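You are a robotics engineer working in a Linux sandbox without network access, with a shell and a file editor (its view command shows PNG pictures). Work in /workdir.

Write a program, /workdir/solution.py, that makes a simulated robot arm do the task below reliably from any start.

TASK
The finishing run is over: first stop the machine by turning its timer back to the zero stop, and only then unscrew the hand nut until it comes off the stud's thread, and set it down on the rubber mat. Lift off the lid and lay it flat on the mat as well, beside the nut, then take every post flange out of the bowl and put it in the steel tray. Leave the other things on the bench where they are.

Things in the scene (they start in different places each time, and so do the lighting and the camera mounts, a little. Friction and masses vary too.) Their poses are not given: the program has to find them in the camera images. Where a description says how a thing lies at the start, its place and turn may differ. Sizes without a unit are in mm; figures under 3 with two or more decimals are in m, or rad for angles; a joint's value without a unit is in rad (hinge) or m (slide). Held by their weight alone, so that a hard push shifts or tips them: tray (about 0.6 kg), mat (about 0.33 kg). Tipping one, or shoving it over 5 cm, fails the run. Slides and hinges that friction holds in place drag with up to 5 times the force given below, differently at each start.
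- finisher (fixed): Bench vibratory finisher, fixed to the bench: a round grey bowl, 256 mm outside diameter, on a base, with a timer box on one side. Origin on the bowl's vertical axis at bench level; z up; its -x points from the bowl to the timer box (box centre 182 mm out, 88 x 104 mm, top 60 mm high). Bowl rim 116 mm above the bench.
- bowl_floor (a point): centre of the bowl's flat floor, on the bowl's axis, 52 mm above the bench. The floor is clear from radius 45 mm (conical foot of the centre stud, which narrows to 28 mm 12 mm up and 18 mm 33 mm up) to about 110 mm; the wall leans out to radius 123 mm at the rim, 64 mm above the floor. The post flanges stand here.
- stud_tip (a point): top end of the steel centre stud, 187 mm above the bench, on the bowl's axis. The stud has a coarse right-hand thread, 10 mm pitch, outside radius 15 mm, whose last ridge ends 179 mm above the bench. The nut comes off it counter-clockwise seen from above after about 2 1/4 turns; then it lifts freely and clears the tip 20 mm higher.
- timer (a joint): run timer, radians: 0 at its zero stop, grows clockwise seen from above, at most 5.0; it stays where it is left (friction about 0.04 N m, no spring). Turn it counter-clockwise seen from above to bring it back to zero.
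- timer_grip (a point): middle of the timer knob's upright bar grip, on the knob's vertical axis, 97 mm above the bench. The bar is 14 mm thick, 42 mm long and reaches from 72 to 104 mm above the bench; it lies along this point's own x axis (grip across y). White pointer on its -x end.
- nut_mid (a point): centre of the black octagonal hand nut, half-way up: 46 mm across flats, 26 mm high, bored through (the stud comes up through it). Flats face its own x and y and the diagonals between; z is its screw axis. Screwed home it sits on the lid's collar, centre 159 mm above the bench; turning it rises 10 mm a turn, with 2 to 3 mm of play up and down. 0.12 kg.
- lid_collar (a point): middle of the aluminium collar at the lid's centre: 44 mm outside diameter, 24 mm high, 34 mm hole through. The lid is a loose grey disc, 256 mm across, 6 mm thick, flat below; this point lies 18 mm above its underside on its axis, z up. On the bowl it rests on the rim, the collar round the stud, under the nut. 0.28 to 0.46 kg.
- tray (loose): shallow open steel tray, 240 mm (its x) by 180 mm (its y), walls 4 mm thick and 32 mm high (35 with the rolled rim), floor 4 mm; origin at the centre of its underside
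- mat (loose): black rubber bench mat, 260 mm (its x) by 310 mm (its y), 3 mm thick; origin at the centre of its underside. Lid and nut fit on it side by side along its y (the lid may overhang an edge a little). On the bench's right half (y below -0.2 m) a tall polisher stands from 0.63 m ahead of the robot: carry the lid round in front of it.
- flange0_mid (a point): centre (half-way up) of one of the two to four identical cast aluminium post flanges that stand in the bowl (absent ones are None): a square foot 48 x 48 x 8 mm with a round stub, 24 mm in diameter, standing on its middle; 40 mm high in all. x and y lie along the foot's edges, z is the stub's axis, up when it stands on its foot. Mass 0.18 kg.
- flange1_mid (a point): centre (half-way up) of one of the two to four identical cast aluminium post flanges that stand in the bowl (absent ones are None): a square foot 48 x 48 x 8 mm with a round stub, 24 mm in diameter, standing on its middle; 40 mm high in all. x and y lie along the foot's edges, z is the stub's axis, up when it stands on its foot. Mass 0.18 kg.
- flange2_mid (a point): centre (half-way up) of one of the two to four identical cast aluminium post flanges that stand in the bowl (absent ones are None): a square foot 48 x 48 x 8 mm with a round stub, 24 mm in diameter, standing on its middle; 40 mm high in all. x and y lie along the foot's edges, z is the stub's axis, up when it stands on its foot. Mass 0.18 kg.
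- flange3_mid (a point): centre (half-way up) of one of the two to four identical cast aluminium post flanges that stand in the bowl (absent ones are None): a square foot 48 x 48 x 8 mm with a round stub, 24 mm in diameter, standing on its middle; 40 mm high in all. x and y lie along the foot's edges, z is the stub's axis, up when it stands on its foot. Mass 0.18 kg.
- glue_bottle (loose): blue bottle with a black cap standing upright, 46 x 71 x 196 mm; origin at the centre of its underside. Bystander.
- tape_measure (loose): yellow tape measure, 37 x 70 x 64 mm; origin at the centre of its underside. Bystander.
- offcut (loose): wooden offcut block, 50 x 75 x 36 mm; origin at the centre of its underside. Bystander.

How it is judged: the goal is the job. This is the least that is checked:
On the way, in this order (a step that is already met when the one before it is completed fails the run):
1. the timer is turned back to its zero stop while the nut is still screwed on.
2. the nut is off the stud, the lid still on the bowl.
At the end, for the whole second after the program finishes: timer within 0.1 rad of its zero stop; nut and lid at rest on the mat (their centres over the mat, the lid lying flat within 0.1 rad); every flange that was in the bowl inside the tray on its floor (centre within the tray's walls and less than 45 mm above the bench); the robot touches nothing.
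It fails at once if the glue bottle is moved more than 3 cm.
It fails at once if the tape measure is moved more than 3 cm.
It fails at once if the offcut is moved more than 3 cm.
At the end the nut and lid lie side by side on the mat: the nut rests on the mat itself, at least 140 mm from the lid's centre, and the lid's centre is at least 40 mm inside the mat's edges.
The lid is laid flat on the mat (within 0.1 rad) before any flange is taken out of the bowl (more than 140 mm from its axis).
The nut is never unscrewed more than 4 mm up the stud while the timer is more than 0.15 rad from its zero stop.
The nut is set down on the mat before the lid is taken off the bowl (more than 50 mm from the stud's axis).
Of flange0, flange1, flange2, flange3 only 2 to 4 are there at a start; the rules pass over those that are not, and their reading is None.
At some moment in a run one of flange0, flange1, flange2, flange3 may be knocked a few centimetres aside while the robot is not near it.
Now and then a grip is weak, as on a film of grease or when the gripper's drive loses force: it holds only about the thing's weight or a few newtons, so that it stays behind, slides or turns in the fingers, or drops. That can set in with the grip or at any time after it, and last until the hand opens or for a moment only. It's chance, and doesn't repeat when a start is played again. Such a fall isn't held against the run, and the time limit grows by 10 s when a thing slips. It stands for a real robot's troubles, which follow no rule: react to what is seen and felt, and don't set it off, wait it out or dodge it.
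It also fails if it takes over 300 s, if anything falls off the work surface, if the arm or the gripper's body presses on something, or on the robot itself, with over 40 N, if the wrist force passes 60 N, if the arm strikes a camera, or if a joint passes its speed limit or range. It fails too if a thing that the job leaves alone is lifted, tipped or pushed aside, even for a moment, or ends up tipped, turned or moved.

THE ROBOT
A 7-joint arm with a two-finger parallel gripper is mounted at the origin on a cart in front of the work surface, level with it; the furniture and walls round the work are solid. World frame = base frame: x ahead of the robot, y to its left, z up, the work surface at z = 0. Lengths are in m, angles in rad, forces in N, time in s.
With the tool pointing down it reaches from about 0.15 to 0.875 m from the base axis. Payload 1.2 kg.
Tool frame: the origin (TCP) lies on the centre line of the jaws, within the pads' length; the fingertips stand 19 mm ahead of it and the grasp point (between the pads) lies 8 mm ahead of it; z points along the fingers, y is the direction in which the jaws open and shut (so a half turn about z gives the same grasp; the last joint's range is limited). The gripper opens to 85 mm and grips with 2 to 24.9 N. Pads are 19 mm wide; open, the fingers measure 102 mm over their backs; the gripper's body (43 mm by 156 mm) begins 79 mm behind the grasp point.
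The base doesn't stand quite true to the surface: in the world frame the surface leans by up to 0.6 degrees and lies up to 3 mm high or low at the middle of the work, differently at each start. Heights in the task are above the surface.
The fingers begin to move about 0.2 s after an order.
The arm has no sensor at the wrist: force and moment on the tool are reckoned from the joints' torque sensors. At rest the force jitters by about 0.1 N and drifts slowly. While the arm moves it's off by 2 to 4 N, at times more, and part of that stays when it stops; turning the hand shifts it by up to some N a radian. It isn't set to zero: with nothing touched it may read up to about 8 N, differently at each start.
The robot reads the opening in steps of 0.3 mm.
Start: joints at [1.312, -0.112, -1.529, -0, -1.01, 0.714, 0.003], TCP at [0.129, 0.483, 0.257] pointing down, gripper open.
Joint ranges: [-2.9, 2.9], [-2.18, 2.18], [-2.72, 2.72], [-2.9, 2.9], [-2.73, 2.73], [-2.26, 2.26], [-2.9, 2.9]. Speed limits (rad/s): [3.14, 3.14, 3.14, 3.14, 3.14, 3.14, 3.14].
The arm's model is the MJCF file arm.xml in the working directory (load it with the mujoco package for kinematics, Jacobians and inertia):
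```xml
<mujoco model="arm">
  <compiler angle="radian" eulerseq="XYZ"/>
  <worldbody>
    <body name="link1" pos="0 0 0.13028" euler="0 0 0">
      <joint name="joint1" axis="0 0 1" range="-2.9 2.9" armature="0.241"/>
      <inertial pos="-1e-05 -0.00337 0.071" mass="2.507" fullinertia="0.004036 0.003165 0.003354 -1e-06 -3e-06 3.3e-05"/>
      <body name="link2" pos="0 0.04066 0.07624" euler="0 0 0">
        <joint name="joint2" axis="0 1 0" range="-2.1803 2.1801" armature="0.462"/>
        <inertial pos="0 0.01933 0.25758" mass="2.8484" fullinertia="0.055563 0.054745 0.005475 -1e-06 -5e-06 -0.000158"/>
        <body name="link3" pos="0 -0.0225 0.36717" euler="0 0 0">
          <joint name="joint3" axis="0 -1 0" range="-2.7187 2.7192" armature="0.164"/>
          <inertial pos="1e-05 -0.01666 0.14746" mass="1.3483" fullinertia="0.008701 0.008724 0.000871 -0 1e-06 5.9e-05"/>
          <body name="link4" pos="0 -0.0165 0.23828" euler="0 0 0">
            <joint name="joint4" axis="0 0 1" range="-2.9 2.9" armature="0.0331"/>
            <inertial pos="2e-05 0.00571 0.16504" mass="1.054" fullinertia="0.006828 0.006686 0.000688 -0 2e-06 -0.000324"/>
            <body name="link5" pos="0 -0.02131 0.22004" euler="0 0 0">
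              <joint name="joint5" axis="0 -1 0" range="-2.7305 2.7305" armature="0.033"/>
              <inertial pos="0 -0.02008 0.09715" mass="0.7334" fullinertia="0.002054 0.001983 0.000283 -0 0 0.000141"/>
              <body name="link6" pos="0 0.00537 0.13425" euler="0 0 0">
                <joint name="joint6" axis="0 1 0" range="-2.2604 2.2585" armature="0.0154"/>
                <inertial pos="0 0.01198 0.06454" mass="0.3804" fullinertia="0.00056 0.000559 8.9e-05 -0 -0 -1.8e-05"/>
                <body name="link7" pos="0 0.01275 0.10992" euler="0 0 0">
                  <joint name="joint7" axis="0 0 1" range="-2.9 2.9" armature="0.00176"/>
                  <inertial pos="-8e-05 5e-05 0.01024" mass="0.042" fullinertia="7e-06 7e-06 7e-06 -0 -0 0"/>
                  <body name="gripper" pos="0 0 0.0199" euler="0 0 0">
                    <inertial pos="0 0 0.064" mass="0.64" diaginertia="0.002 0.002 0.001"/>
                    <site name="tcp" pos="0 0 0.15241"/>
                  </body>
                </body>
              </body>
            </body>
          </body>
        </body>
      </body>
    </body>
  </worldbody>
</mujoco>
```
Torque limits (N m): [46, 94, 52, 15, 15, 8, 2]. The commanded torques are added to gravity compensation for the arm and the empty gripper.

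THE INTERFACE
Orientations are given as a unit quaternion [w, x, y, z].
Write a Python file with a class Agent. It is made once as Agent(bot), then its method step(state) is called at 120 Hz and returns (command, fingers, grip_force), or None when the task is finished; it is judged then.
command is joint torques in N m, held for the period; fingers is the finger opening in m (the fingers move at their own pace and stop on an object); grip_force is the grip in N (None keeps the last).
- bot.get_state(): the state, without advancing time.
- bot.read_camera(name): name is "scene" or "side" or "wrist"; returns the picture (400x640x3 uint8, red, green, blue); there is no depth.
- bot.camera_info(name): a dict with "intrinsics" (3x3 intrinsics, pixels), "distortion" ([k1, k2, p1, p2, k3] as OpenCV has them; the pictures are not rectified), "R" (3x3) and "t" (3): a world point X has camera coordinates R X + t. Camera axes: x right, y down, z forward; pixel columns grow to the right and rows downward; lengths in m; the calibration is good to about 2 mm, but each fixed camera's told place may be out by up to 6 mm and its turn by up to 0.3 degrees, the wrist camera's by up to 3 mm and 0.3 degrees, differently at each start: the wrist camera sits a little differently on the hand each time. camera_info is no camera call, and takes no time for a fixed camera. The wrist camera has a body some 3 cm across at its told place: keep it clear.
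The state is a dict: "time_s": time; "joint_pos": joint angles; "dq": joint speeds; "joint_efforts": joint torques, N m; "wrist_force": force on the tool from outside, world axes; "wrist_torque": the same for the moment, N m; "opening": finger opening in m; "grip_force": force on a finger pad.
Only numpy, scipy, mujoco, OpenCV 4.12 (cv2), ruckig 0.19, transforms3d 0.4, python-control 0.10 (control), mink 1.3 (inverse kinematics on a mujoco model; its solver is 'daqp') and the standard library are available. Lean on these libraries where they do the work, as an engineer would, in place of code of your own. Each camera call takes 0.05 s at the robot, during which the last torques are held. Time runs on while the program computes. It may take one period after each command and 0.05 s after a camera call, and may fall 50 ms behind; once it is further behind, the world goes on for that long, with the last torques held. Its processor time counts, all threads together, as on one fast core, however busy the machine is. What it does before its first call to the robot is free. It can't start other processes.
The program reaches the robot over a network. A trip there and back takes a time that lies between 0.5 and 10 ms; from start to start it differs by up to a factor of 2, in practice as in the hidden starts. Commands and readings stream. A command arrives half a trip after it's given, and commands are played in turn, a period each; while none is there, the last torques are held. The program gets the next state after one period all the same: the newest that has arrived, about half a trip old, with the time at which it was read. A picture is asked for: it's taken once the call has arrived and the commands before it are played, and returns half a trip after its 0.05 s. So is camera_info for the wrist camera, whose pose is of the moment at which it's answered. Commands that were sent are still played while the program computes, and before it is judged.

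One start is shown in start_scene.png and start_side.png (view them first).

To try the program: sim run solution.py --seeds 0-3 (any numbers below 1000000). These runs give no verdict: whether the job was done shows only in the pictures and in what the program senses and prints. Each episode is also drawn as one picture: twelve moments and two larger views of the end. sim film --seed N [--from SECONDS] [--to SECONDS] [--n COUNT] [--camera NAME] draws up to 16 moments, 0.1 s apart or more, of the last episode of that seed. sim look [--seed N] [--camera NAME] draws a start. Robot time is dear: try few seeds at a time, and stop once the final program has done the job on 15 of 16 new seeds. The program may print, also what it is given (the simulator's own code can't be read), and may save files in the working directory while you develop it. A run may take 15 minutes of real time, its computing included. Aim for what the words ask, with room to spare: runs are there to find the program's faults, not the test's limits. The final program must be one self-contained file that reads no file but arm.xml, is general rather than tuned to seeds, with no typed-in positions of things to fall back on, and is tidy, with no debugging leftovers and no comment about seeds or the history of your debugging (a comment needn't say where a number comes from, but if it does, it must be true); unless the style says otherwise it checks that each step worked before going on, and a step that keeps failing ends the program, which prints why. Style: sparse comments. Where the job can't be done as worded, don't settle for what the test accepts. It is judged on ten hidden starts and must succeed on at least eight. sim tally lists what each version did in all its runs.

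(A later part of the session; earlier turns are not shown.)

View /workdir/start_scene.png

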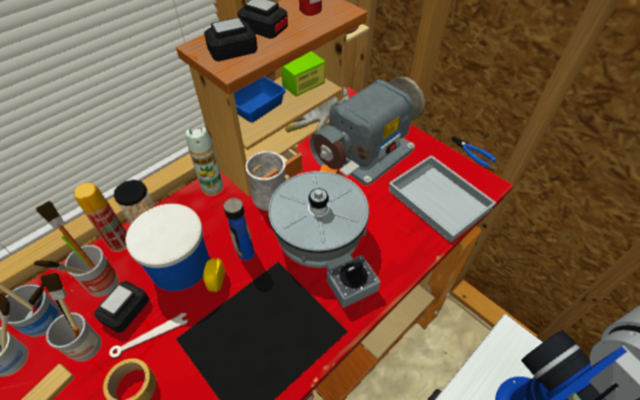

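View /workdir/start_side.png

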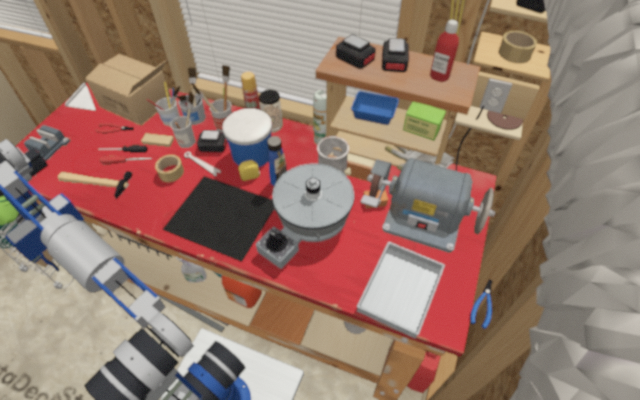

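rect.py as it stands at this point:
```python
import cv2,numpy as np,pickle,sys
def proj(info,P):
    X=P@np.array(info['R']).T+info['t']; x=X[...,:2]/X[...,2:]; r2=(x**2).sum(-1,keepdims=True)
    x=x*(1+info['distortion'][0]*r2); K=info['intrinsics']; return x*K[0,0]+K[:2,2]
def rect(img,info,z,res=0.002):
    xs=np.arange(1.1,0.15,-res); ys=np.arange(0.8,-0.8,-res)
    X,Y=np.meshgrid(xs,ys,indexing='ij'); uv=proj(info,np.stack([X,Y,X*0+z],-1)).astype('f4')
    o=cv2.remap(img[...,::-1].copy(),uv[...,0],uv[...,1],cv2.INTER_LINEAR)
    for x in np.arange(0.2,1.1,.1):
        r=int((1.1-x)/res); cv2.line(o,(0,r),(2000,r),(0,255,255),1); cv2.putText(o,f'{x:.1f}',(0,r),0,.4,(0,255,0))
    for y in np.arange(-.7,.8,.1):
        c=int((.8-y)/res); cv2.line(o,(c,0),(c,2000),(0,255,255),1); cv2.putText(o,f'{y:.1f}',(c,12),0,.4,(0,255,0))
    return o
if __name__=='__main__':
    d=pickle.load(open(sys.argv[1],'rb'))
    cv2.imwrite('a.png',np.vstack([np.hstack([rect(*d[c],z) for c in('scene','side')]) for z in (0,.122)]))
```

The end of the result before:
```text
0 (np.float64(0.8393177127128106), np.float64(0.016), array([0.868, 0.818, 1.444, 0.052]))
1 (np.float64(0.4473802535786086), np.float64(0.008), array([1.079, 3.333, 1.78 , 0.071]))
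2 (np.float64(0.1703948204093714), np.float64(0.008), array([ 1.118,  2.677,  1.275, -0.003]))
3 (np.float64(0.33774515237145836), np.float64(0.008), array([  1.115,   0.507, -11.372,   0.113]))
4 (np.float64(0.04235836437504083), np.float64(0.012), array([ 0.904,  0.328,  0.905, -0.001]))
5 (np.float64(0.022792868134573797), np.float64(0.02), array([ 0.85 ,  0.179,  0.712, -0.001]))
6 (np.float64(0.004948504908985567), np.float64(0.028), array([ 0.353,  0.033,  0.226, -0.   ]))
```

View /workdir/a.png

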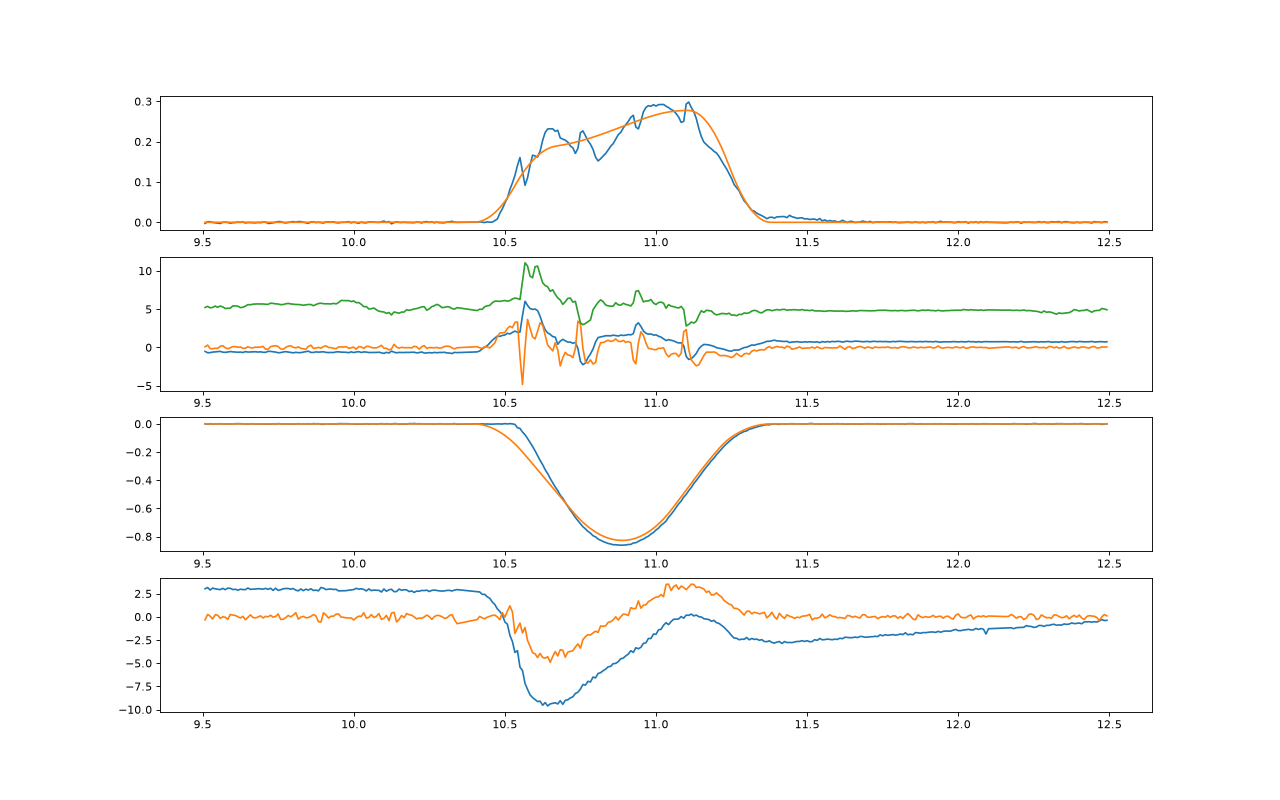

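```bash
cd /workdir; cat > z.py <<'E'
import pickle,cv2,numpy as np
from rect import proj
log,pics=pickle.load(open('data/t1.pkl','rb'))
def crop(i,c,z,h=.05):
    im,info=pics[i][:2]; g=np.linspace(h,-h,400); X,Y=np.meshgrid(c[0]+g,c[1]+g,indexing='ij')
    uv=proj(info,np.stack([X,Y,X*0+z],-1)).astype('f4'); o=cv2.remap(im[...,::-1].copy(),uv[...,0],uv[...,1],cv2.INTER_CUBIC)
    return (255*(o/255)**.6).astype('u1')
A=[crop(i,(.612,-.018),.172) for i in (1,2,3)]+[crop(2,(.612,-.018),.122,.14)]
B=[crop(i,(.447,.06),.104,.07) for i in (4,5,6,0)]
cv2.imwrite('a.png',np.vstack([np.hstack(A),np.hstack(B)]))
E
python z.py
```

View /workdir/a.png

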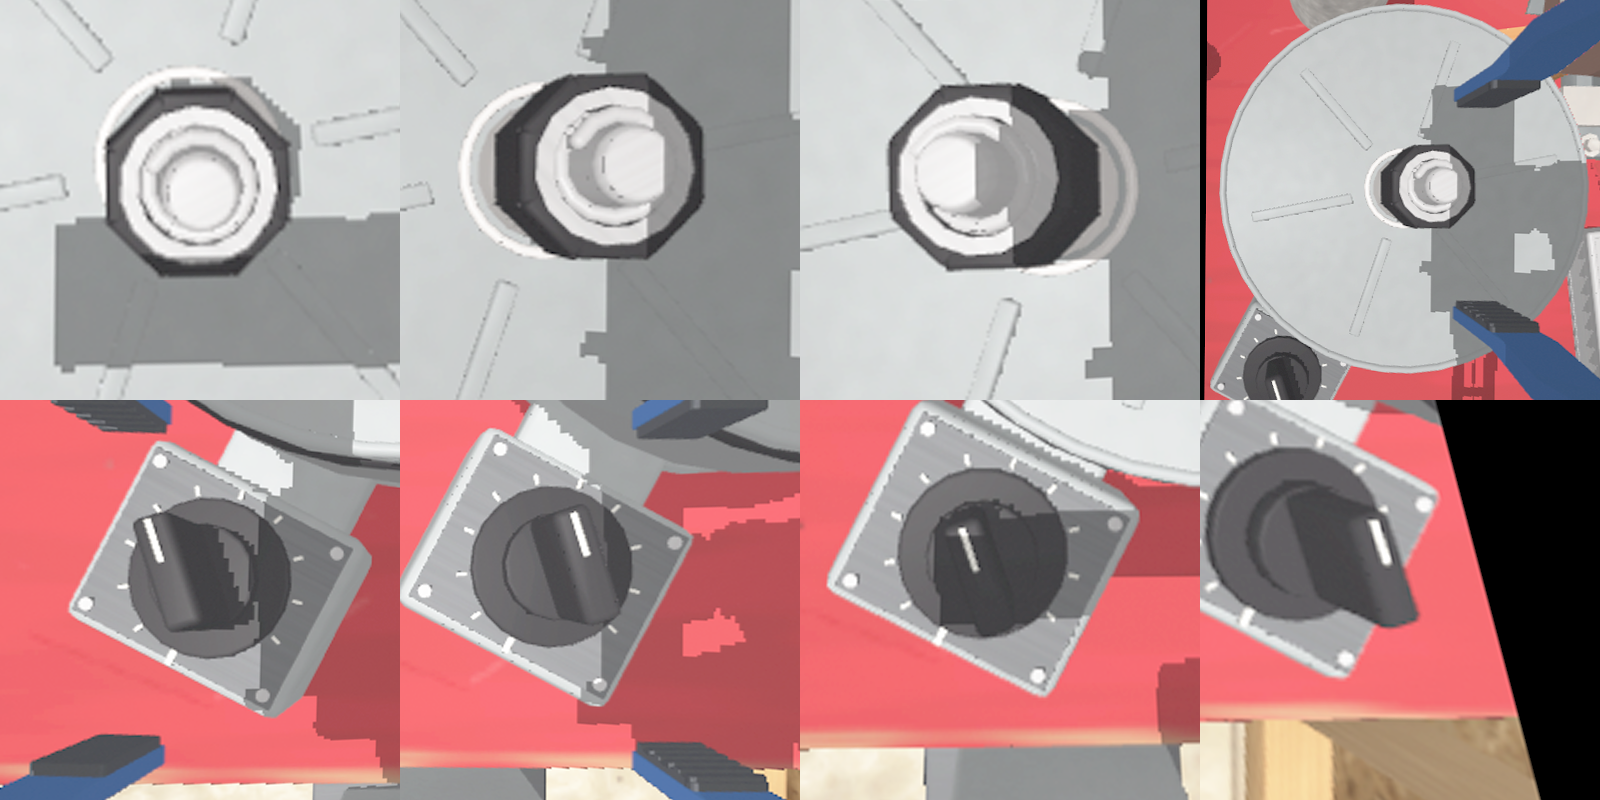

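```bash
cd /workdir; cat > p1_head.py <<'E'
"""Stops a vibratory finisher, opens it and unloads its post flanges into a tray."""
import itertools

import cv2
import mink
import mujoco
import numpy as np
from ruckig import InputParameter, OutputParameter, Result, Ruckig, Synchronization
from scipy.spatial.transform import Rotation

cv2.setNumThreads(1)

DT = 1 / 120
TURN = 2 * np.pi

RIM_Z, LID_Z, STUD_Z, FLOOR_Z = 0.116, 0.122, 0.187, 0.052
BOWL_R = LID_R = 0.128
TIMER_OUT, DIAL_Z, KNOB_TOP = 0.182, 0.061, 0.104
NUT_HOME, PITCH, THREAD_TURNS = 0.159, 0.010, 2.25
MAT_Z, TRAY_Z = 0.003, 0.004

TIP = 0.019
TRAVEL_Z = 0.26
OPEN, FIRM = 0.085, 24.9
WRIST_RANGE = 2.8


class Failure(Exception):
    pass


def unit(angle):
    return np.array([np.cos(angle), np.sin(angle)])


def bearing(v):
    return np.arctan2(v[1], v[0])


def wrap(angle, period=TURN):
    return (angle + period / 2) % period - period / 2


def spin(v, angle):
    return v[0] * unit(angle) + v[1] * unit(angle + np.pi / 2)


def distance(a, b):
    return np.hypot(a[0] - b[0], a[1] - b[1])


def pose_of(xy, z, yaw=0.0, tilt=(0.0, 0.0)):
    """A pose is x, y, z, a turn about z, then tilts about the world's x and y."""
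    return np.array([xy[0], xy[1], z, yaw, *tilt])


def attitude(pose):
    return Rotation.from_euler("zxy", pose[..., 3:]).as_matrix()


E
cat > p2_vision.py <<'E'
# ---------------------------------------------------------------- vision

def polygon(corners, z, per_side):
    """Edge samples: rows of point, tangent and the normals of the two faces that meet there."""
    rows = []
    for a, b in zip(corners, np.roll(corners, -1, 0)):
        along = (b - a) / np.linalg.norm(b - a)
        for f in (np.arange(per_side) + 0.5) / per_side:
            rows.append([[*(a + f * (b - a)), z], [*along, 0], [0, 0, 1], [along[1], -along[0], 0]])
    return np.array(rows)


def rectangle(a, b):
    return np.array([[a, b], [-a, b], [-a, -b], [a, -b]]) / 2


def regular(apothem, n):
    return unit((np.arange(n) + 0.5) * TURN / n).T * apothem / np.cos(np.pi / n)


def circle(radius, z, n):
    return polygon(regular(radius, n), z, 1)


def prism(corners, z0, z1, per_side):
    """Both end faces' edges."""
    bottom = polygon(corners, z0, per_side)
    bottom[:, 2] *= -1
    return np.concatenate([polygon(corners, z1, per_side), bottom])


LID = circle(LID_R, 0, 72)
MAT = polygon(rectangle(0.26, 0.31), 0, 12)
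TRAY = polygon(rectangle(0.24, 0.18), 0.034, 12)
DIAL = circle(0.034, 0, 40)
NUT = np.concatenate([prism(regular(0.023, 8), -0.013, 0.013, 4), circle(0.020, 0.013, 24)])


class View:
    """One picture with its calibration and its field of edge directions."""

    def __init__(self, image, info, shift=(0, 0, 0)):
        self.image = image
        self.K = np.array(info["intrinsics"], np.float32)
        self.k1 = float(info["distortion"][0])
        self.R = np.array(info["R"], np.float32)
        self.eye = (shift - self.R.T @ info["t"]).astype(np.float32)
        smooth = cv2.GaussianBlur(image.astype(np.float32), (0, 0), 0.8)
        smooth /= cv2.blur(smooth.max(2), (15, 15))[..., None] + 30
        gx, gy = (cv2.Sobel(smooth, -1, *d, scale=1 / 8) for d in ((1, 0), (0, 1)))
        strength = np.sqrt((gx * gx + gy * gy).sum(2)) + 1e-6
        doubled = np.dstack([(gx * gx - gy * gy).sum(2), 2 * (gx * gy).sum(2)])
        self.fields = {0: doubled / (strength * (strength + 0.04))[..., None]}

    def field(self, blur):
        if blur not in self.fields:
            self.fields[blur] = cv2.GaussianBlur(self.fields[0], (0, 0), blur)
        return self.fields[blur]

    def to_pixels(self, x, y):
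        gain = self.K[0, 0] * (1 + self.k1 * np.minimum(x * x + y * y, 2))
        return x * gain + self.K[0, 2], y * gain + self.K[1, 2]

    def project(self, points):
        c = ((points - self.eye) @ self.R.T).astype(np.float32)
        return self.to_pixels(c[..., 0] / c[..., 2], c[..., 1] / c[..., 2])

    def colours(self, points):
        return cv2.remap(self.image, *self.project(points), cv2.INTER_LINEAR).astype(np.float32)

    def score(self, shape, poses, blur=0):
        """Mean agreement, up to 1, of the picture's edges with the shape's visible edges at each pose."""
        rot = (self.R @ attitude(poses)).astype(np.float32)
        origin = ((poses[:, :3] - self.eye) @ self.R.T).astype(np.float32)
        shape = shape.astype(np.float32)
        x, y, z = (rot[:, i] @ shape[:, 0].T + origin[:, i, None] for i in range(3))
        tx, ty, tz = (rot[:, i] @ shape[:, 1].T for i in range(3))
        eye = -np.einsum("kij,ki->kj", rot, origin)
        front = [eye @ shape[:, i].T > (shape[:, 0] * shape[:, i]).sum(1) for i in (2, 3)]
        seen = front[0] | front[1]
        x, y = x / z, y / z
        tx, ty = tx - x * tz, ty - y * tz
        f = cv2.remap(self.field(blur), *self.to_pixels(x, y), cv2.INTER_LINEAR)
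        fit = (f[..., 0] * (ty * ty - tx * tx) - 2 * f[..., 1] * tx * ty) / (tx * tx + ty * ty + 1e-9)
        return (fit * seen).sum(1) / np.maximum(seen.sum(1), 1)


def score(views, shape, poses, blur=0):
    chunks = np.array_split(poses, len(poses) // 1000 + 1)
    return np.mean([np.concatenate([v.score(shape, c, blur) for c in chunks]) for v in views], 0)


def span(reach, step):
    n = round(reach / step)
    return np.arange(-n, n + 1) * step


def grid(pose, x=(0,), y=(0,), z=(0,), yaw=(0,), rx=(0,), ry=(0,)):
    return pose + np.stack(np.meshgrid(x, y, z, yaw, rx, ry), -1).reshape(-1, 6)


def refine(views, shape, pose, steps, blurs=(2, 1, 0, 0)):
    """Pattern search over the coordinates that have a step; returns the pose and its score."""
    moves = np.array(list(itertools.product(*[(0, -s, s) if s else (0,) for s in steps])))
    for blur in blurs:
        for _ in range(6):
            scores = score(views, shape, pose + moves, blur)
            best = scores.argmax()
            pose = pose + moves[best]
            if best == 0:
                break
        moves = moves / 2
    return pose, scores[best]


def search(views, shape, poses, steps, blur=2, keep=4):
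    """Refines the best few well separated poses; returns (pose, score) pairs, best first."""
    scores = score(views, shape, poses, blur)
    found = []
    for _ in range(keep):
        best = poses[scores.argmax()]
        found.append(refine(views, shape, best, steps, (blur, 1, 0, 0)))
        scores[(np.abs(poses - best) <= 2.1 * np.array(steps) + 1e-6).all(1)] = -1
    return sorted(found, key=lambda f: -f[1])


def survey(view, shape, z, yaws, low, high):
    """Finds a large grey thing, of brightness between low and high, anywhere within reach."""
    places = grid(pose_of((0.55, 0), z), span(0.3, 0.01), span(0.7, 0.01))
    rgb = view.colours(places[:, None, :3] + 0.6 * shape[::4, 0] * [1, 1, 0])
    value = rgb.max(2)
    grey = (np.ptp(rgb, axis=2) < 0.35 * value + 10) & (value > low) & (value < high)
    places = places[grey.mean(1) > 0.7]
    if not len(places):
        return None, 0
    poses = (places[:, None] + grid(np.zeros(6), yaw=yaws)).reshape(-1, 6)
    return search([view], shape, poses, (0.005, 0.005, 0, 0.04 * (len(yaws) > 1), 0, 0))[0]


def pointer_angle(view, knob):
    """Direction of the knob's white pointer, or None if no such stripe shows."""
    dx, dy = np.meshgrid(span(0.024, 0.0004), span(0.024, 0.0004))
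    grey = view.colours(knob + np.dstack([dx, dy, 0 * dx])).min(2)
    inside = np.hypot(dx, dy) < 0.023
    ridge = cv2.morphologyEx(grey, cv2.MORPH_TOPHAT, np.ones((13, 13))) * inside
    ridge /= grey - ridge + 30
    count, labels, stats, _ = cv2.connectedComponentsWithStats(np.uint8(ridge > 0.3 * ridge.max()))
    if count < 2:
        return None
    stripe = labels == 1 + stats[1:, cv2.CC_STAT_AREA].argmax()
    points = np.c_[dx[stripe], dy[stripe]]
    if len(points) < 60:
        return None
    middle = points.mean(0)
    along = np.linalg.eigh(np.cov(points.T))[1][:, 1]
    outward = along @ middle
    return bearing(along * outward) if abs(outward) > 0.006 else None


E
cat > tv.py <<'E'
exec(open('p1_head.py').read()+open('p2_vision.py').read())
import pickle,glob,time
np.set_printoptions(precision=4,suppress=True,linewidth=170)
def draw(im,v,shape,pose,col=(0,255,0)):
    u,w=v.project(shape[:,0]@attitude(pose).T+pose[:3])
    for a,b in zip(u,w): cv2.circle(im,(int(a*16),int(b*16)),8,col,-1,shift=4)
if __name__=='__main__':
  I=[]
  for f in sorted(glob.glob('data/p*.pkl')):
    d=pickle.load(open(f,'rb'))
    for c in ('side','scene'):
        t=time.process_time(); v=View(*d[c]); Y=span(np.pi/2,np.pi/36)
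        r=[survey(v,LID,LID_Z,[0],70,256),survey(v,MAT,MAT_Z,Y,0,110),survey(v,TRAY,0,Y,90,256)]
        print(c,*[f'{p[[0,1,3]]} {s:.2f}' for p,s in r],round(time.process_time()-t,2))
  log,pics=pickle.load(open('data/t1.pkl','rb')); V=[View(*p[:2]) for p in pics]
  for i in (1,2,3):
    p,s=search([V[i]],LID,grid(pose_of((.61,-.02),LID_Z),span(.016,.002),span(.016,.002),span(.008,.004)),(.001,.001,.002,0,0,0))[0]; print('lid',p,s)
    print('nut',search([V[i]],NUT,grid(pose_of(p,p[2]+.037),z=span(.01,.002),yaw=span(.39,.1)),(.001,.001,.001,.04,0,0),1)[0])
  for i in (4,5,6):
    for R in (.033,.034,.035,.036):
      p,s=search([V[i]],circle(R,0,40),grid(pose_of((.447,.06),DIAL_Z),span(.016,.002),span(.016,.002)),(.001,.001,.002,0,0,0))[0]; print('dial',R,p,s)
    p,s=search([V[i]],DIAL,grid(pose_of((.447,.06),DIAL_Z),span(.016,.002),span(.016,.002)),(.001,.001,0,0,0,0))[0]; print(pointer_angle(V[i],np.r_[p[:2],KNOB_TOP]))
  print(search([V[0]],MAT,grid(pose_of((.5,.37),0,-.1),span(.02,.004),span(.02,.004),yaw=span(.06,.03)),(.002,.002,.002,.01,0,0))[0])
  for a,b in ((.24,.18),(.244,.184),(.236,.176),(.232,.172)): print(a,search([V[7]],polygon(rectangle(a,b),.034,12),grid(pose_of((.46,-.35),0,.1),span(.02,.004),span(.02,.004),yaw=span(.06,.03)),(.002,.002,.002,.01,0,0))[0])
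E
python tv.py
```

```text
side [ 0.6119 -0.0131  0.    ] 0.79 [ 0.5012  0.3794 -0.1073] 0.78 [ 0.4619 -0.3219  0.1173] 0.74 0.22
scene [ 0.6138 -0.0181  0.    ] 0.79 [ 0.5031  0.3763 -0.105 ] 0.53 [ 0.4619 -0.3244  0.1123] 0.82 0.17
side [ 0.6356 -0.0106  0.    ] 0.79 [ 0.4756 -0.3363  0.065 ] 0.78 [ 0.5137  0.3381 -0.0723] 0.77 0.21
scene [ 0.6356 -0.0163  0.    ] 0.80 [ 0.4769 -0.3406  0.0773] 0.75 [ 0.5144  0.3394 -0.065 ] 0.68 0.17
side [0.6238 0.0225 0.    ] 0.80 [ 0.46   -0.3237 -0.0573] 0.73 [ 0.4688  0.33   -0.2341] 0.78 0.2
scene [0.6288 0.0206 0.    ] 0.85 [ 0.4681 -0.3231 -0.05  ] 0.78 [ 0.4781  0.3325 -0.2395] 0.59 0.14
side [0.6225 0.0262 0.    ] 0.80 [0.5156 0.3456 0.0223] 0.81 [ 0.4744 -0.3406  0.1845] 0.76 0.21
scene [0.6125 0.0269 0.    ] 0.83 [0.5062 0.3438 0.0177] 0.60 [ 0.4675 -0.3269  0.1873] 0.84 0.16
side [0.6294 0.0106 0.    ] 0.78 [ 0.4744  0.3263 -0.06  ] 0.74 [ 0.475  -0.3438  0.1768] 0.70 0.24
scene [0.6188 0.0081 0.    ] 0.82 [ 0.4662  0.3238 -0.06  ] 0.61 [ 0.4638 -0.3388  0.1773] 0.80 0.16
side [0.6119 0.0206 0.    ] 0.79 [ 0.4588 -0.3237  0.0695] 0.73 [ 0.4806  0.3388 -0.085 ] 0.77 0.18
scene [0.6138 0.0225 0.    ] 0.85 [ 0.46   -0.3169  0.0573] 0.75 [ 0.4888  0.3444 -0.105 ] 0.66 0.15
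side [ 0.6013 -0.0212  0.    ] 0.79 [0.4713 0.3244 0.0073] 0.75 [ 0.4669 -0.3444 -0.1673] 0.76 0.2
scene [ 0.6019 -0.0162  0.    ] 0.77 [0.4744 0.3319 0.005 ] 0.59 [ 0.47   -0.3369 -0.1645] 0.83 0.15
side [0.6225 0.0238 0.    ] 0.80 [0.4688 0.3438 0.065 ] 0.75 [ 0.4688 -0.3256 -0.2468] 0.74 0.22
scene [0.625  0.0237 0.    ] 0.85 [0.4713 0.3444 0.065 ] 0.53 [ 0.4706 -0.3237 -0.2391] 0.82 0.15
side [0.625  0.0294 0.    ] 0.71 [ 0.4619 -0.3194 -0.0123] 0.73 [0.505  0.3975 0.1795] 0.70 0.21
scene [0.6269 0.0219 0.    ] 0.80 [ 0.4637 -0.3244 -0.0177] 0.80 [0.5088 0.395  0.1618] 0.60 0.16
side [0.6169 0.0319 0.    ] 0.80 [ 0.4813  0.3469 -0.045 ] 0.79 [ 0.4663 -0.3331  0.1695] 0.76 0.24
scene [0.6138 0.0294 0.    ] 0.86 [ 0.4775  0.345  -0.0523] 0.51 [ 0.4644 -0.3281  0.1568] 0.84 0.15
side [0.6219 0.0081 0.    ] 0.75 [ 0.4644 -0.3488 -0.0473] 0.72 [0.4975 0.3138 0.1323] 0.74 0.21
scene [0.6294 0.0156 0.    ] 0.83 [ 0.4719 -0.3431 -0.0495] 0.83 [0.5056 0.33   0.1423] 0.69 0.15
side [ 0.6225 -0.0094  0.    ] 0.77 [ 0.4688 -0.3331 -0.0873] 0.78 [0.4981 0.3894 0.11  ] 0.74 0.19
scene [ 0.6244 -0.0031  0.    ] 0.79 [ 0.4706 -0.3262 -0.0823] 0.77 [0.5069 0.3988 0.1195] 0.55 0.17
side [0.6256 0.0006 0.    ] 0.81 [0.5275 0.2819 0.    ] 0.61 [ 0.4688 -0.3331 -0.1623] 0.75 0.2
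scene [ 0.6288 -0.0006  0.    ] 0.84 [ 0.5294  0.2831 -0.005 ] 0.73 [ 0.4719 -0.3344 -0.1473] 0.84 0.17
side [0.6144 0.0262 0.    ] 0.76 [0.5088 0.3431 0.0023] 0.77 [ 0.4688 -0.3488 -0.0423] 0.75 0.21
scene [0.6181 0.0338 0.    ] 0.81 [0.5112 0.3513 0.0073] 0.60 [ 0.4713 -0.3387 -0.04  ] 0.83 0.14
side [0.6225 0.0156 0.    ] 0.81 [0.4631 0.3306 0.0277] 0.75 [ 0.4663 -0.3225 -0.0923] 0.76 0.21
scene [0.6269 0.0081 0.    ] 0.85 [0.4713 0.3281 0.02  ] 0.55 [ 0.4688 -0.3269 -0.095 ] 0.84 0.16
side [ 0.6038 -0.0013  0.    ] 0.79 [0.485  0.3419 0.0895] 0.73 [ 0.4644 -0.3181  0.1295] 0.76 0.24
scene [ 0.6075 -0.0019  0.    ] 0.82 [0.4881 0.3438 0.0995] 0.52 [ 0.4644 -0.3169  0.1245] 0.85 0.15
lid [ 0.6155 -0.0165  0.1232  0.      0.      0.    ] 0.7372599707709419
nut (array([ 0.6165, -0.0174,  0.1615,  0.03  ,  0.    ,  0.    ]), np.float64(0.8675469160079956))
lid [ 0.6199 -0.0199  0.124   0.      0.      0.    ] 0.7044571770562066
nut (array([ 0.6204, -0.0218,  0.1579,  0.005 ,  0.    ,  0.    ]), np.float64(0.8463690140668083))
lid [ 0.618  -0.0129  0.125   0.      0.      0.    ] 0.7827722761366103
nut (array([ 0.618 , -0.0128,  0.1586,  0.01  ,  0.    ,  0.    ]), np.float64(0.7775131674373851))
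dial 0.033 [0.4565 0.0685 0.0733 0.     0.     0.    ] 0.7687202453613281
dial 0.034 [0.4569 0.0712 0.0665 0.     0.     0.    ] 0.7686222076416016
dial 0.035 [0.4574 0.0739 0.0597 0.     0.     0.    ] 0.7688072204589844
dial 0.036 [0.4578 0.0764 0.0532 0.     0.     0.    ] 0.769053602218628
0.32103323361688413
dial 0.033 [0.4591 0.0671 0.0728 0.     0.     0.    ] 0.8310187339782715
dial 0.034 [0.4591 0.065  0.0663 0.     0.     0.    ] 0.8306543350219726
dial 0.035 [0.4592 0.0629 0.0595 0.     0.     0.    ] 0.8317913055419922
dial 0.036 [0.4593 0.0607 0.0527 0.     0.     0.    ] 0.8305419921875
0.31052236663132227
dial 0.033 [0.4569 0.0673 0.0745 0.     0.     0.    ] 0.8512714385986329
dial 0.034 [0.4547 0.0676 0.0653 0.     0.     0.    ] 0.8509622573852539
dial 0.035 [0.4527 0.068  0.0565 0.     0.     0.    ] 0.851407527923584
dial 0.036 [0.4505 0.0684 0.0465 0.     0.     0.    ] 0.8512631416320801
0.3390182973221804
(array([ 0.5032,  0.3762,  0.0065, -0.0913,  0.    ,  0.    ]), np.float64(0.8250717322031657))
0.24 (array([ 0.469 , -0.3287, -0.002 ,  0.1138,  0.    ,  0.    ]), np.float64(0.8047515551249186))
0.244 (array([ 0.4665, -0.3267,  0.0003,  0.1138,  0.    ,  0.    ]), np.float64(0.816125233968099))
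0.236 (array([ 0.4705, -0.3295,  0.0043,  0.1138,  0.    ,  0.    ]), np.float64(0.8018438021341959))
0.232 (array([ 0.4705, -0.3297,  0.0148,  0.1075,  0.    ,  0.    ]), np.float64(0.7796415487925211))
```

```bash
cd /workdir; cat > p3_arm.py <<'E'
# ---------------------------------------------------------------- arm

DOWN = np.diag([-1.0, 1.0, -1.0])
DRY = np.array([0.8, 3.3, 2.7, 0.27, 0.33, 0.18, 0.033])
VISCOUS = np.array([1.4, 1.7, 1.3, 0.9, 0.9, 0.7, 0.22])
WRIST_STIFFNESS = np.array([0, 0, 0, 15, 15, 12, 4.5])
TORQUE_LIMIT = np.array([25, 40, 30, 8, 8, 5, 1.3])


class Arm:
    """Impedance control of the hand's pose. Its turn, the heading, points from the TCP to the camera.

    Motions are generators that yield once per control period.
    """

    def __init__(self):
        self.model = mujoco.MjModel.from_xml_path("arm.xml")
        self.data = mujoco.MjData(self.model)
        self.config = mink.Configuration(self.model)
        self.frame = mink.FrameTask("tcp", "site", 1.0, 1.0)
        self.posture = mink.PostureTask(self.model, np.array([0, 0, 0, 0.01, 0.1, 0, 0]))
        self.inertia = np.zeros((7, 7))
        self.planner, self.plan, self.next = Ruckig(6, DT), InputParameter(6), OutputParameter(6)
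        self.plan.synchronization = Synchronization.Phase
        self.fingers, self.grip_force = OPEN, FIRM
        self.force = np.zeros(3)
        self.resting = False

    def start(self, state):
        self.sense(state)
        self.config.update(self.q)
        self.posture.set_target(self.q * [1, 1, 1, 0, 1, 1, 1])
        self.ref = pose_of(self.pos, self.pos[2], self.q[0] - self.q[6])
        self.plan.current_position = self.ref
        for _ in range(5):
            self.q_ref = self.solve()
        self.dq_ref, self.integral = np.zeros(7), np.zeros(7)

    def sense(self, state):
        self.time, self.opening, self.squeeze = state["time_s"], state["opening"], state["grip_force"]
        self.q, self.dq = np.array(state["joint_pos"]), np.array(state["dq"])
        self.force = self.force + 0.2 * (state["wrist_force"] - self.force)
        self.data.qpos[:] = self.q
        mujoco.mj_forward(self.model, self.data)
        mujoco.mj_fullM(self.model, self.data, self.inertia)
        self.pos = self.data.site_xpos[0].copy()

    def solve(self):
        rotation = mink.SO3.from_matrix(attitude(self.ref) @ DOWN)
        self.frame.set_target(mink.SE3.from_rotation_and_translation(rotation, self.ref[:3]))
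        velocity = mink.solve_ik(self.config, [self.frame, self.posture], DT, "daqp", limits=[])
        self.config.integrate_inplace(velocity, DT)
        return self.config.q.copy()

    def torque(self):
        q_ref = self.solve()
        dq_ref = (q_ref - self.q_ref) / DT
        ddq_ref = (dq_ref - self.dq_ref) / DT
        self.q_ref, self.dq_ref = q_ref, dq_ref
        if self.resting:
            return np.zeros(7)
        error = q_ref - dq_ref * DT - self.q
        spring = self.inertia @ error * 400 + WRIST_STIFFNESS * error
        self.integral = np.clip(self.integral + 4 * DT * spring, -0.5 * DRY, 0.5 * DRY)
        friction = 0.8 * DRY * np.tanh((dq_ref + 6 * error) / 0.02) + VISCOUS * dq_ref
        damped = self.inertia @ (ddq_ref + 32 * (dq_ref - self.dq))
        return np.clip(spring + damped + friction + self.integral, -TORQUE_LIMIT, TORQUE_LIMIT)

    def wrist_lag(self):
        return abs(self.q_ref[6] - self.dq_ref[6] * DT - self.q[6])

    def wait(self, seconds):
        for _ in range(round(seconds / DT)):
            yield

    def advance(self):
        result = self.planner.update(self.plan, self.next)
        self.next.pass_to_input(self.plan)
        self.ref = np.array(self.next.new_position)
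        return result == Result.Working

    def move(self, goal, speed=0.35, turn=1.8, until=None, blend=0.0):
        """Goes to the goal, or to within blend of it; returns True if `until` stopped it."""
        self.plan.target_position = goal
        self.plan.max_velocity = [speed] * 3 + [turn, 0.6, 0.6]
        self.plan.max_acceleration = [0.9] * 3 + [5, 2, 2]
        self.plan.max_jerk = [8] * 3 + [40, 15, 15]
        while self.advance():
            yield
            if until and until():
                yield from self.halt()
                return True
            if np.linalg.norm(self.ref[:3] - goal[:3]) < blend:
                return False
        yield
        return False

    def halt(self):
        self.plan.control_interface = ControlInterface.Velocity
        while self.advance():
            yield
        self.plan.control_interface = ControlInterface.Position
        yield

    def at_height(self, z):
        return np.r_[self.ref[:2], z, self.ref[3:]]

    def travel(self, goal, height=TRAVEL_Z, **options):
        """Up, across at a safe height, and down."""
        stops = [goal]
        if distance(self.ref, goal) > 0.02:
            stops = [self.at_height(max(height, self.ref[2])), pose_of(goal, max(height, goal[2]), goal[3]), goal]
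        for stop in stops[:-1]:
            if np.linalg.norm(stop[:3] - self.ref[:3]) > 0.002 and np.linalg.norm(stop[:3] - goal[:3]) > 0.002:
                blend = 0.015 if stop is stops[0] else 0
                if (yield from self.move(stop, blend=blend, **options)):
                    return True
        return (yield from self.move(goal, **options))

    def feel(self, goal, limit, speed=0.03, until=None):
        """Moves slowly until the vertical force changes by limit (positive: pushed up)."""
        yield from self.wait(0.15)
        rest = self.force[2]
        return (yield from self.move(
            goal, speed, until=lambda: (self.force[2] - rest) / limit > 1 or (until and until())))

    def set_fingers(self, width):
        self.fingers = width
        yield from self.wait(0.3)
        for _ in range(25):
            before = self.opening
            yield from self.wait(0.1)
            if abs(self.opening - before) < 0.0005:
                break

    def heading(self, angle, period, xy, prefer=0.0):
        """The heading equal to angle, modulo period, that is nearest a preferred turn of the wrist."""
        options = wrap(angle - bearing(xy), period) + period * np.arange(-4, 5)
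        options = options[np.abs(options) <= WRIST_RANGE]
        return bearing(xy) + options[np.abs(options - prefer).argmin()]


E
sed -i 's/from ruckig import InputParameter/from ruckig import ControlInterface, InputParameter/' p1_head.py
cat > p4_job.py <<'E'
# ---------------------------------------------------------------- job

class Agent:
    def __init__(self, bot):
        self.bot, self.arm = bot, Arm()
        self.mount_error = np.zeros(2)
        self.arm.start(bot.get_state())
        self.job = self.run()

    def step(self, state):
        self.arm.sense(state)
        try:
            next(self.job)
        except StopIteration:
            return None
        except Failure as failure:
            print("Stopped:", failure)
            return None
        return self.arm.torque(), self.arm.fingers, self.arm.grip_force

    def say(self, text):
        print(f"{self.arm.time:6.1f} s  {text}")

    def run(self):
        yield from self.find_things()
        yield from self.stop_timer()
        yield from self.remove_nut()
        yield from self.remove_lid()
        yield from self.unload()

    def look(self, camera="wrist"):
        """Takes a picture at rest. Joint friction holds the arm still while it is worked on."""
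        yield from self.arm.wait(0.25)
        self.arm.resting = True
        yield from self.arm.wait(0.05)
        shift = np.append(spin(self.mount_error, self.arm.ref[3]), 0) * (camera == "wrist")
        view = View(self.bot.read_camera(camera), self.bot.camera_info(camera), shift)
        self.arm.resting = False
        return view

    def look_at(self, xy, z, heading=None, offset=0.078):
        """A wrist picture from TCP height z; with the default offset the camera is right above xy."""
        heading = bearing(xy) if heading is None else heading
        yield from self.arm.travel(pose_of(xy[:2] - offset * unit(heading), z, heading))
        return (yield from self.look())

    def find_things(self):
        yaws = span(np.pi / 2, np.pi / 36)
        views = [(yield from self.look("side")), (yield from self.look("scene"))]
        rough = []
        for name, *how in (("finisher", LID, LID_Z, [0], 60, 256), ("mat", MAT, MAT_Z, yaws, 0, 120),
                           ("tray", TRAY, 0, yaws, 80, 256)):
            pose, fit = max((survey(view, *how) for view in views), key=lambda found: found[1])
            if fit < 0.4:
                raise Failure(f"cannot find the {name}")
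            rough.append(pose)
        lid, self.mat, self.tray = rough

        # Opposite headings show the lid displaced equally both ways by the camera's mounting error.
        seen, views = [], []
        for side in (1, -1):
            heading = bearing(lid) + side * np.pi / 2
            view = yield from self.look_at(lid, 0.26, heading, 0)
            poses = grid(lid, span(0.02, 0.002), span(0.02, 0.002), span(0.008, 0.004))
            pose, fit = search([view], LID, poses, (0.001, 0.001, 0.002, 0, 0, 0))[0]
            if fit < 0.4:
                raise Failure("cannot see the lid from above")
            seen.append(pose)
            views.append(view)
        self.axis = (seen[0] + seen[1])[:2] / 2
        self.level = (seen[0][2] + seen[1][2]) / 2 - LID_Z
        self.mount_error = spin(self.axis - seen[1][:2], -heading)
        ring = [pose_of(self.axis + TIMER_OUT * unit(a), DIAL_Z + self.level) for a in span(np.pi, 0.01)]
        self.dial = max((search([v], DIAL, np.array(ring), (0.002, 0.002, 0, 0, 0, 0))[0] for v in views),
                        key=lambda found: found[1])[0]
        self.say(f"axis {self.axis} level {self.level:.4f} mount {self.mount_error} dial {self.dial}")

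    def read_timer(self):
        """The pointer's direction and the timer's value."""
        for turn in (0, 0.8, -0.8):
            heading = self.arm.heading(bearing(self.dial - pose_of(self.axis, 0)), np.pi, self.dial) + turn
            view = yield from self.look_at(self.dial, 0.19, heading)
            poses = grid(self.dial, span(0.01, 0.001), span(0.01, 0.001))
            dial, fit = search([view], DIAL, poses, (0.001, 0.001, 0, 0, 0, 0), keep=1)[0]
            pointer = pointer_angle(view, np.append(dial[:2], KNOB_TOP + self.level))
            if fit > 0.4 and pointer is not None:
                self.dial = dial
                zero = bearing(dial[:2] - self.axis)
                return pointer, (zero - pointer + 0.6) % TURN - 0.6
        raise Failure("cannot read the timer")

    def stop_timer(self):
        arm = self.arm
        for _ in range(6):
            pointer, value = yield from self.read_timer()
            self.say(f"timer reads {value:.3f}")
            if value < 0.05:
                return
            start = arm.heading(pointer, np.pi, self.dial, prefer=-value / 2 - 0.2)
            arm.fingers = 0.04
            yield from arm.move(pose_of(self.dial, 0.15, start))
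            yield from arm.feel(arm.at_height(0.080 + TIP + self.level), 10, 0.08)
            yield from arm.set_fingers(0)
            limit = bearing(self.dial) + WRIST_RANGE
            for angle, rate in ((value - 0.2, 1.5), (value + 0.25, 0.4)):
                goal = pose_of(arm.ref, arm.ref[2], np.clip(start + angle, start, limit))
                if (yield from arm.move(goal, turn=rate, until=lambda: arm.wrist_lag() > 0.1)):
                    break
            yield from arm.move(pose_of(arm.ref, arm.ref[2], arm.q[0] - arm.q[6] + 0.02))
            yield from arm.set_fingers(0.04)
            yield from arm.move(arm.at_height(0.16))
            arm.fingers = OPEN
        raise Failure("the timer does not go to zero")

    def on_mat(self, x, y):
        """A place on the mat: x away from the robot, y away from the finisher."""
        yaw = wrap(self.mat[3], np.pi)
        side = np.sign(unit(yaw + np.pi / 2) @ (self.mat[:2] - self.axis))
        return self.mat[:2] + spin((x, y * side), yaw)

    def remove_nut(self):
        arm = self.arm
        for _ in range(8):
            arm.fingers = OPEN
            heading = bearing(self.axis) - 2.4
            yield from arm.travel(pose_of(self.axis, 0.23, heading), 0.23)
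            view = yield from self.look()
            poses = grid(pose_of(self.axis, NUT_HOME + self.level + 0.014), z=span(0.02, 0.001), yaw=span(0.39, 0.05))
            nut, fit = search([view], NUT, poses, (0.0007, 0.0007, 0.001, 0.03, 0, 0))[0]
            self.say(f"nut {nut} {fit:.2f}")
            start = arm.heading(nut[3], TURN / 8, self.axis, prefer=-WRIST_RANGE)
            yield from arm.move(pose_of(self.axis, nut[2] - 0.009 + TIP, start), 0.12)
            yield from arm.set_fingers(0)
            stroke = bearing(self.axis) + WRIST_RANGE - start
            yield from arm.move(pose_of(self.axis, arm.ref[2] + PITCH * stroke / TURN, start + stroke))
            if nut[2] + PITCH * stroke / TURN > NUT_HOME + self.level + 0.02:
                z = arm.ref[2]
                if not (yield from arm.feel(arm.at_height(STUD_Z + 0.035), -7)):
                    break
                yield from arm.move(arm.at_height(z))
            yield from arm.set_fingers(0.07)
        spot = self.on_mat(-0.07, -0.118)
        heading = arm.heading(bearing(self.on_mat(0, 1) - self.on_mat(0, 0)), TURN, spot)
        yield from arm.travel(pose_of(spot, 0.045, heading), 0.24)
        yield from arm.feel(arm.at_height(0.012), 6)
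        yield from arm.set_fingers(0.07)
        yield from arm.move(arm.at_height(0.1))
        arm.fingers = OPEN
        yield from self.look_at(spot, 0.2)

    def remove_lid(self):
        arm = self.arm
        yield from self.look_at(self.axis, 0.26, offset=0)
        yield from arm.move(arm.at_height(0.16))
        yield from arm.feel(arm.at_height(LID_Z + self.level + 0.004 + TIP), 8)
        yield from arm.set_fingers(0)
        yield from arm.move(arm.at_height(0.235), 0.06)
        spot = self.on_mat(-0.005, 0.036)
        yield from arm.move(pose_of((0.49, self.axis[1] + 0.1 * np.sign(spot[1])), 0.235, arm.ref[3]), 0.2, blend=0.04)
        yield from arm.move(pose_of(spot, 0.235, arm.ref[3]), 0.25)
        yield from arm.move(arm.at_height(0.05), 0.2)
        yield from arm.feel(arm.at_height(0.02), 9)
        yield from arm.set_fingers(OPEN)
        yield from arm.move(arm.at_height(0.26))
        yield from self.look()

    def unload(self):
        for h in (0, 1.5, -1.5):
            yield from self.look_at(self.axis, 0.26, h, 0.03)
        yield from self.look_at(self.axis, 0.22, 0, 0.06)
        yield from self.look("side")
        yield from self.look("scene")
E
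cat > dev_tail.py <<'E'


import pickle, hashlib, os, traceback
np.set_printoptions(precision=4, suppress=True, linewidth=170)
_Base = Agent
class Agent(_Base):
    def __init__(s, bot):
        s.log, s.pics = [], []
        s.tag = hashlib.md5(np.array(bot.camera_info('scene')['t']).tobytes()).hexdigest()[:4]
        print('tag', s.tag)
        super().__init__(bot)
    def look(s, *a, **k):
        v = yield from super().look(*a, **k)
        s.pics.append((v.image, dict(intrinsics=v.K, distortion=[v.k1], R=v.R, t=-v.R @ v.eye), s.arm.time, s.arm.ref))
        return v
    def step(s, st):
        try: r = super().step(st)
        except Exception: traceback.print_exc(file=__import__('sys').stdout); r = None
        a = s.arm
        if r is not None:
            r = inject(s, r)
            s.log.append(np.r_[st['time_s'], a.ref, a.pos, a.q_ref - a.q - a.dq_ref * DT, st['wrist_force'], a.opening, a.squeeze, r[0], a.dq, st['wrist_torque']])
        if r is None or len(s.log) % 2400 == 0:
            pickle.dump((np.array(s.log), s.pics, {k: v for k, v in vars(s).items() if isinstance(v, (np.ndarray, float))}), open(f'data/r_{s.tag}.pkl', 'wb')) if r is None else None
        return r
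def inject(s, r): return r
E
cat > build.sh <<'E'
cat p1_head.py p2_vision.py p3_arm.py p4_job.py > solution.py; cat solution.py dev_tail.py $1 > ${2:-dev.py}
E
cat > show.py <<'E'
import pickle,sys,numpy as np,cv2,matplotlib; matplotlib.use('Agg'); import matplotlib.pyplot as plt
L,pics,V=pickle.load(open(f'data/r_{sys.argv[1]}.pkl','rb'))
if sys.argv[2]=='plot':
    if len(sys.argv)>3: L=L[(L[:,0]>float(sys.argv[3]))&(L[:,0]<float(sys.argv[4]))]
    t=L[:,0]; f,ax=plt.subplots(6,1,figsize=(18,13),sharex=True)
    ax[0].plot(t,L[:,3],t,L[:,9],t,L[:,4]/20); ax[1].plot(t,1000*(L[:,1:4]-L[:,7:10])); ax[2].plot(t,L[:,10:17]); ax[3].plot(t,L[:,17:20]); ax[4].plot(t,L[:,20]*1000,t,L[:,21]); ax[5].plot(t,L[:,28],t,L[:,38])
    for a in ax: a.grid()
    plt.tight_layout(); plt.savefig('a.png',dpi=90)
else:
    idx=[int(a) for a in sys.argv[3:]] or range(2,len(pics)); I=[]
    for i in idx:
        im=pics[i][0][...,::-1].copy(); cv2.putText(im,f'{i} t={pics[i][2]:.1f}',(5,20),0,.7,(0,255,0),2); I.append(im)
    n=3 if len(I)>4 else 2
    while len(I)%n: I.append(I[0]*0)
    cv2.imwrite('b.png',np.vstack([np.hstack(I[i:i+n]) for i in range(0,len(I),n)]))
E
sed -i 's/0.182, 0.061, 0.104/0.182, 0.064, 0.104/' p1_head.py
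sh build.sh; sim run dev.py --seeds 0
```

```text
seed 0: ran (85.79 s, 0.45 s of it while the program computed)
  peaks (forces smoothed over 0.04 s; joint_speed as a share of its limit): {'wrist_N': 20.06, 'joint_speed': 0.75}
  printed:
    tag 0872
       5.9 s  axis [ 0.6189 -0.0176] level 0.0024 mount [0.0031 0.0007] dial [0.4586 0.0643 0.0664 0.     0.     0.    ]
       8.2 s  timer reads 2.339
      19.3 s  timer reads 0.007
      21.5 s  nut [ 0.6198 -0.0155  0.158   0.015   0.      0.    ] 0.77
      30.7 s  nut [ 0.621  -0.0157  0.1632 -0.37    0.      0.    ] 0.79
      40.0 s  nut [ 0.6204 -0.0163  0.1725  0.4413  0.      0.    ] 0.78
      49.1 s  nut [ 0.6204 -0.0161  0.1821  0.375   0.      0.    ] 0.79
seed 0 drawn, picture: /workdir/pics/film_18_0.png
1 run
```

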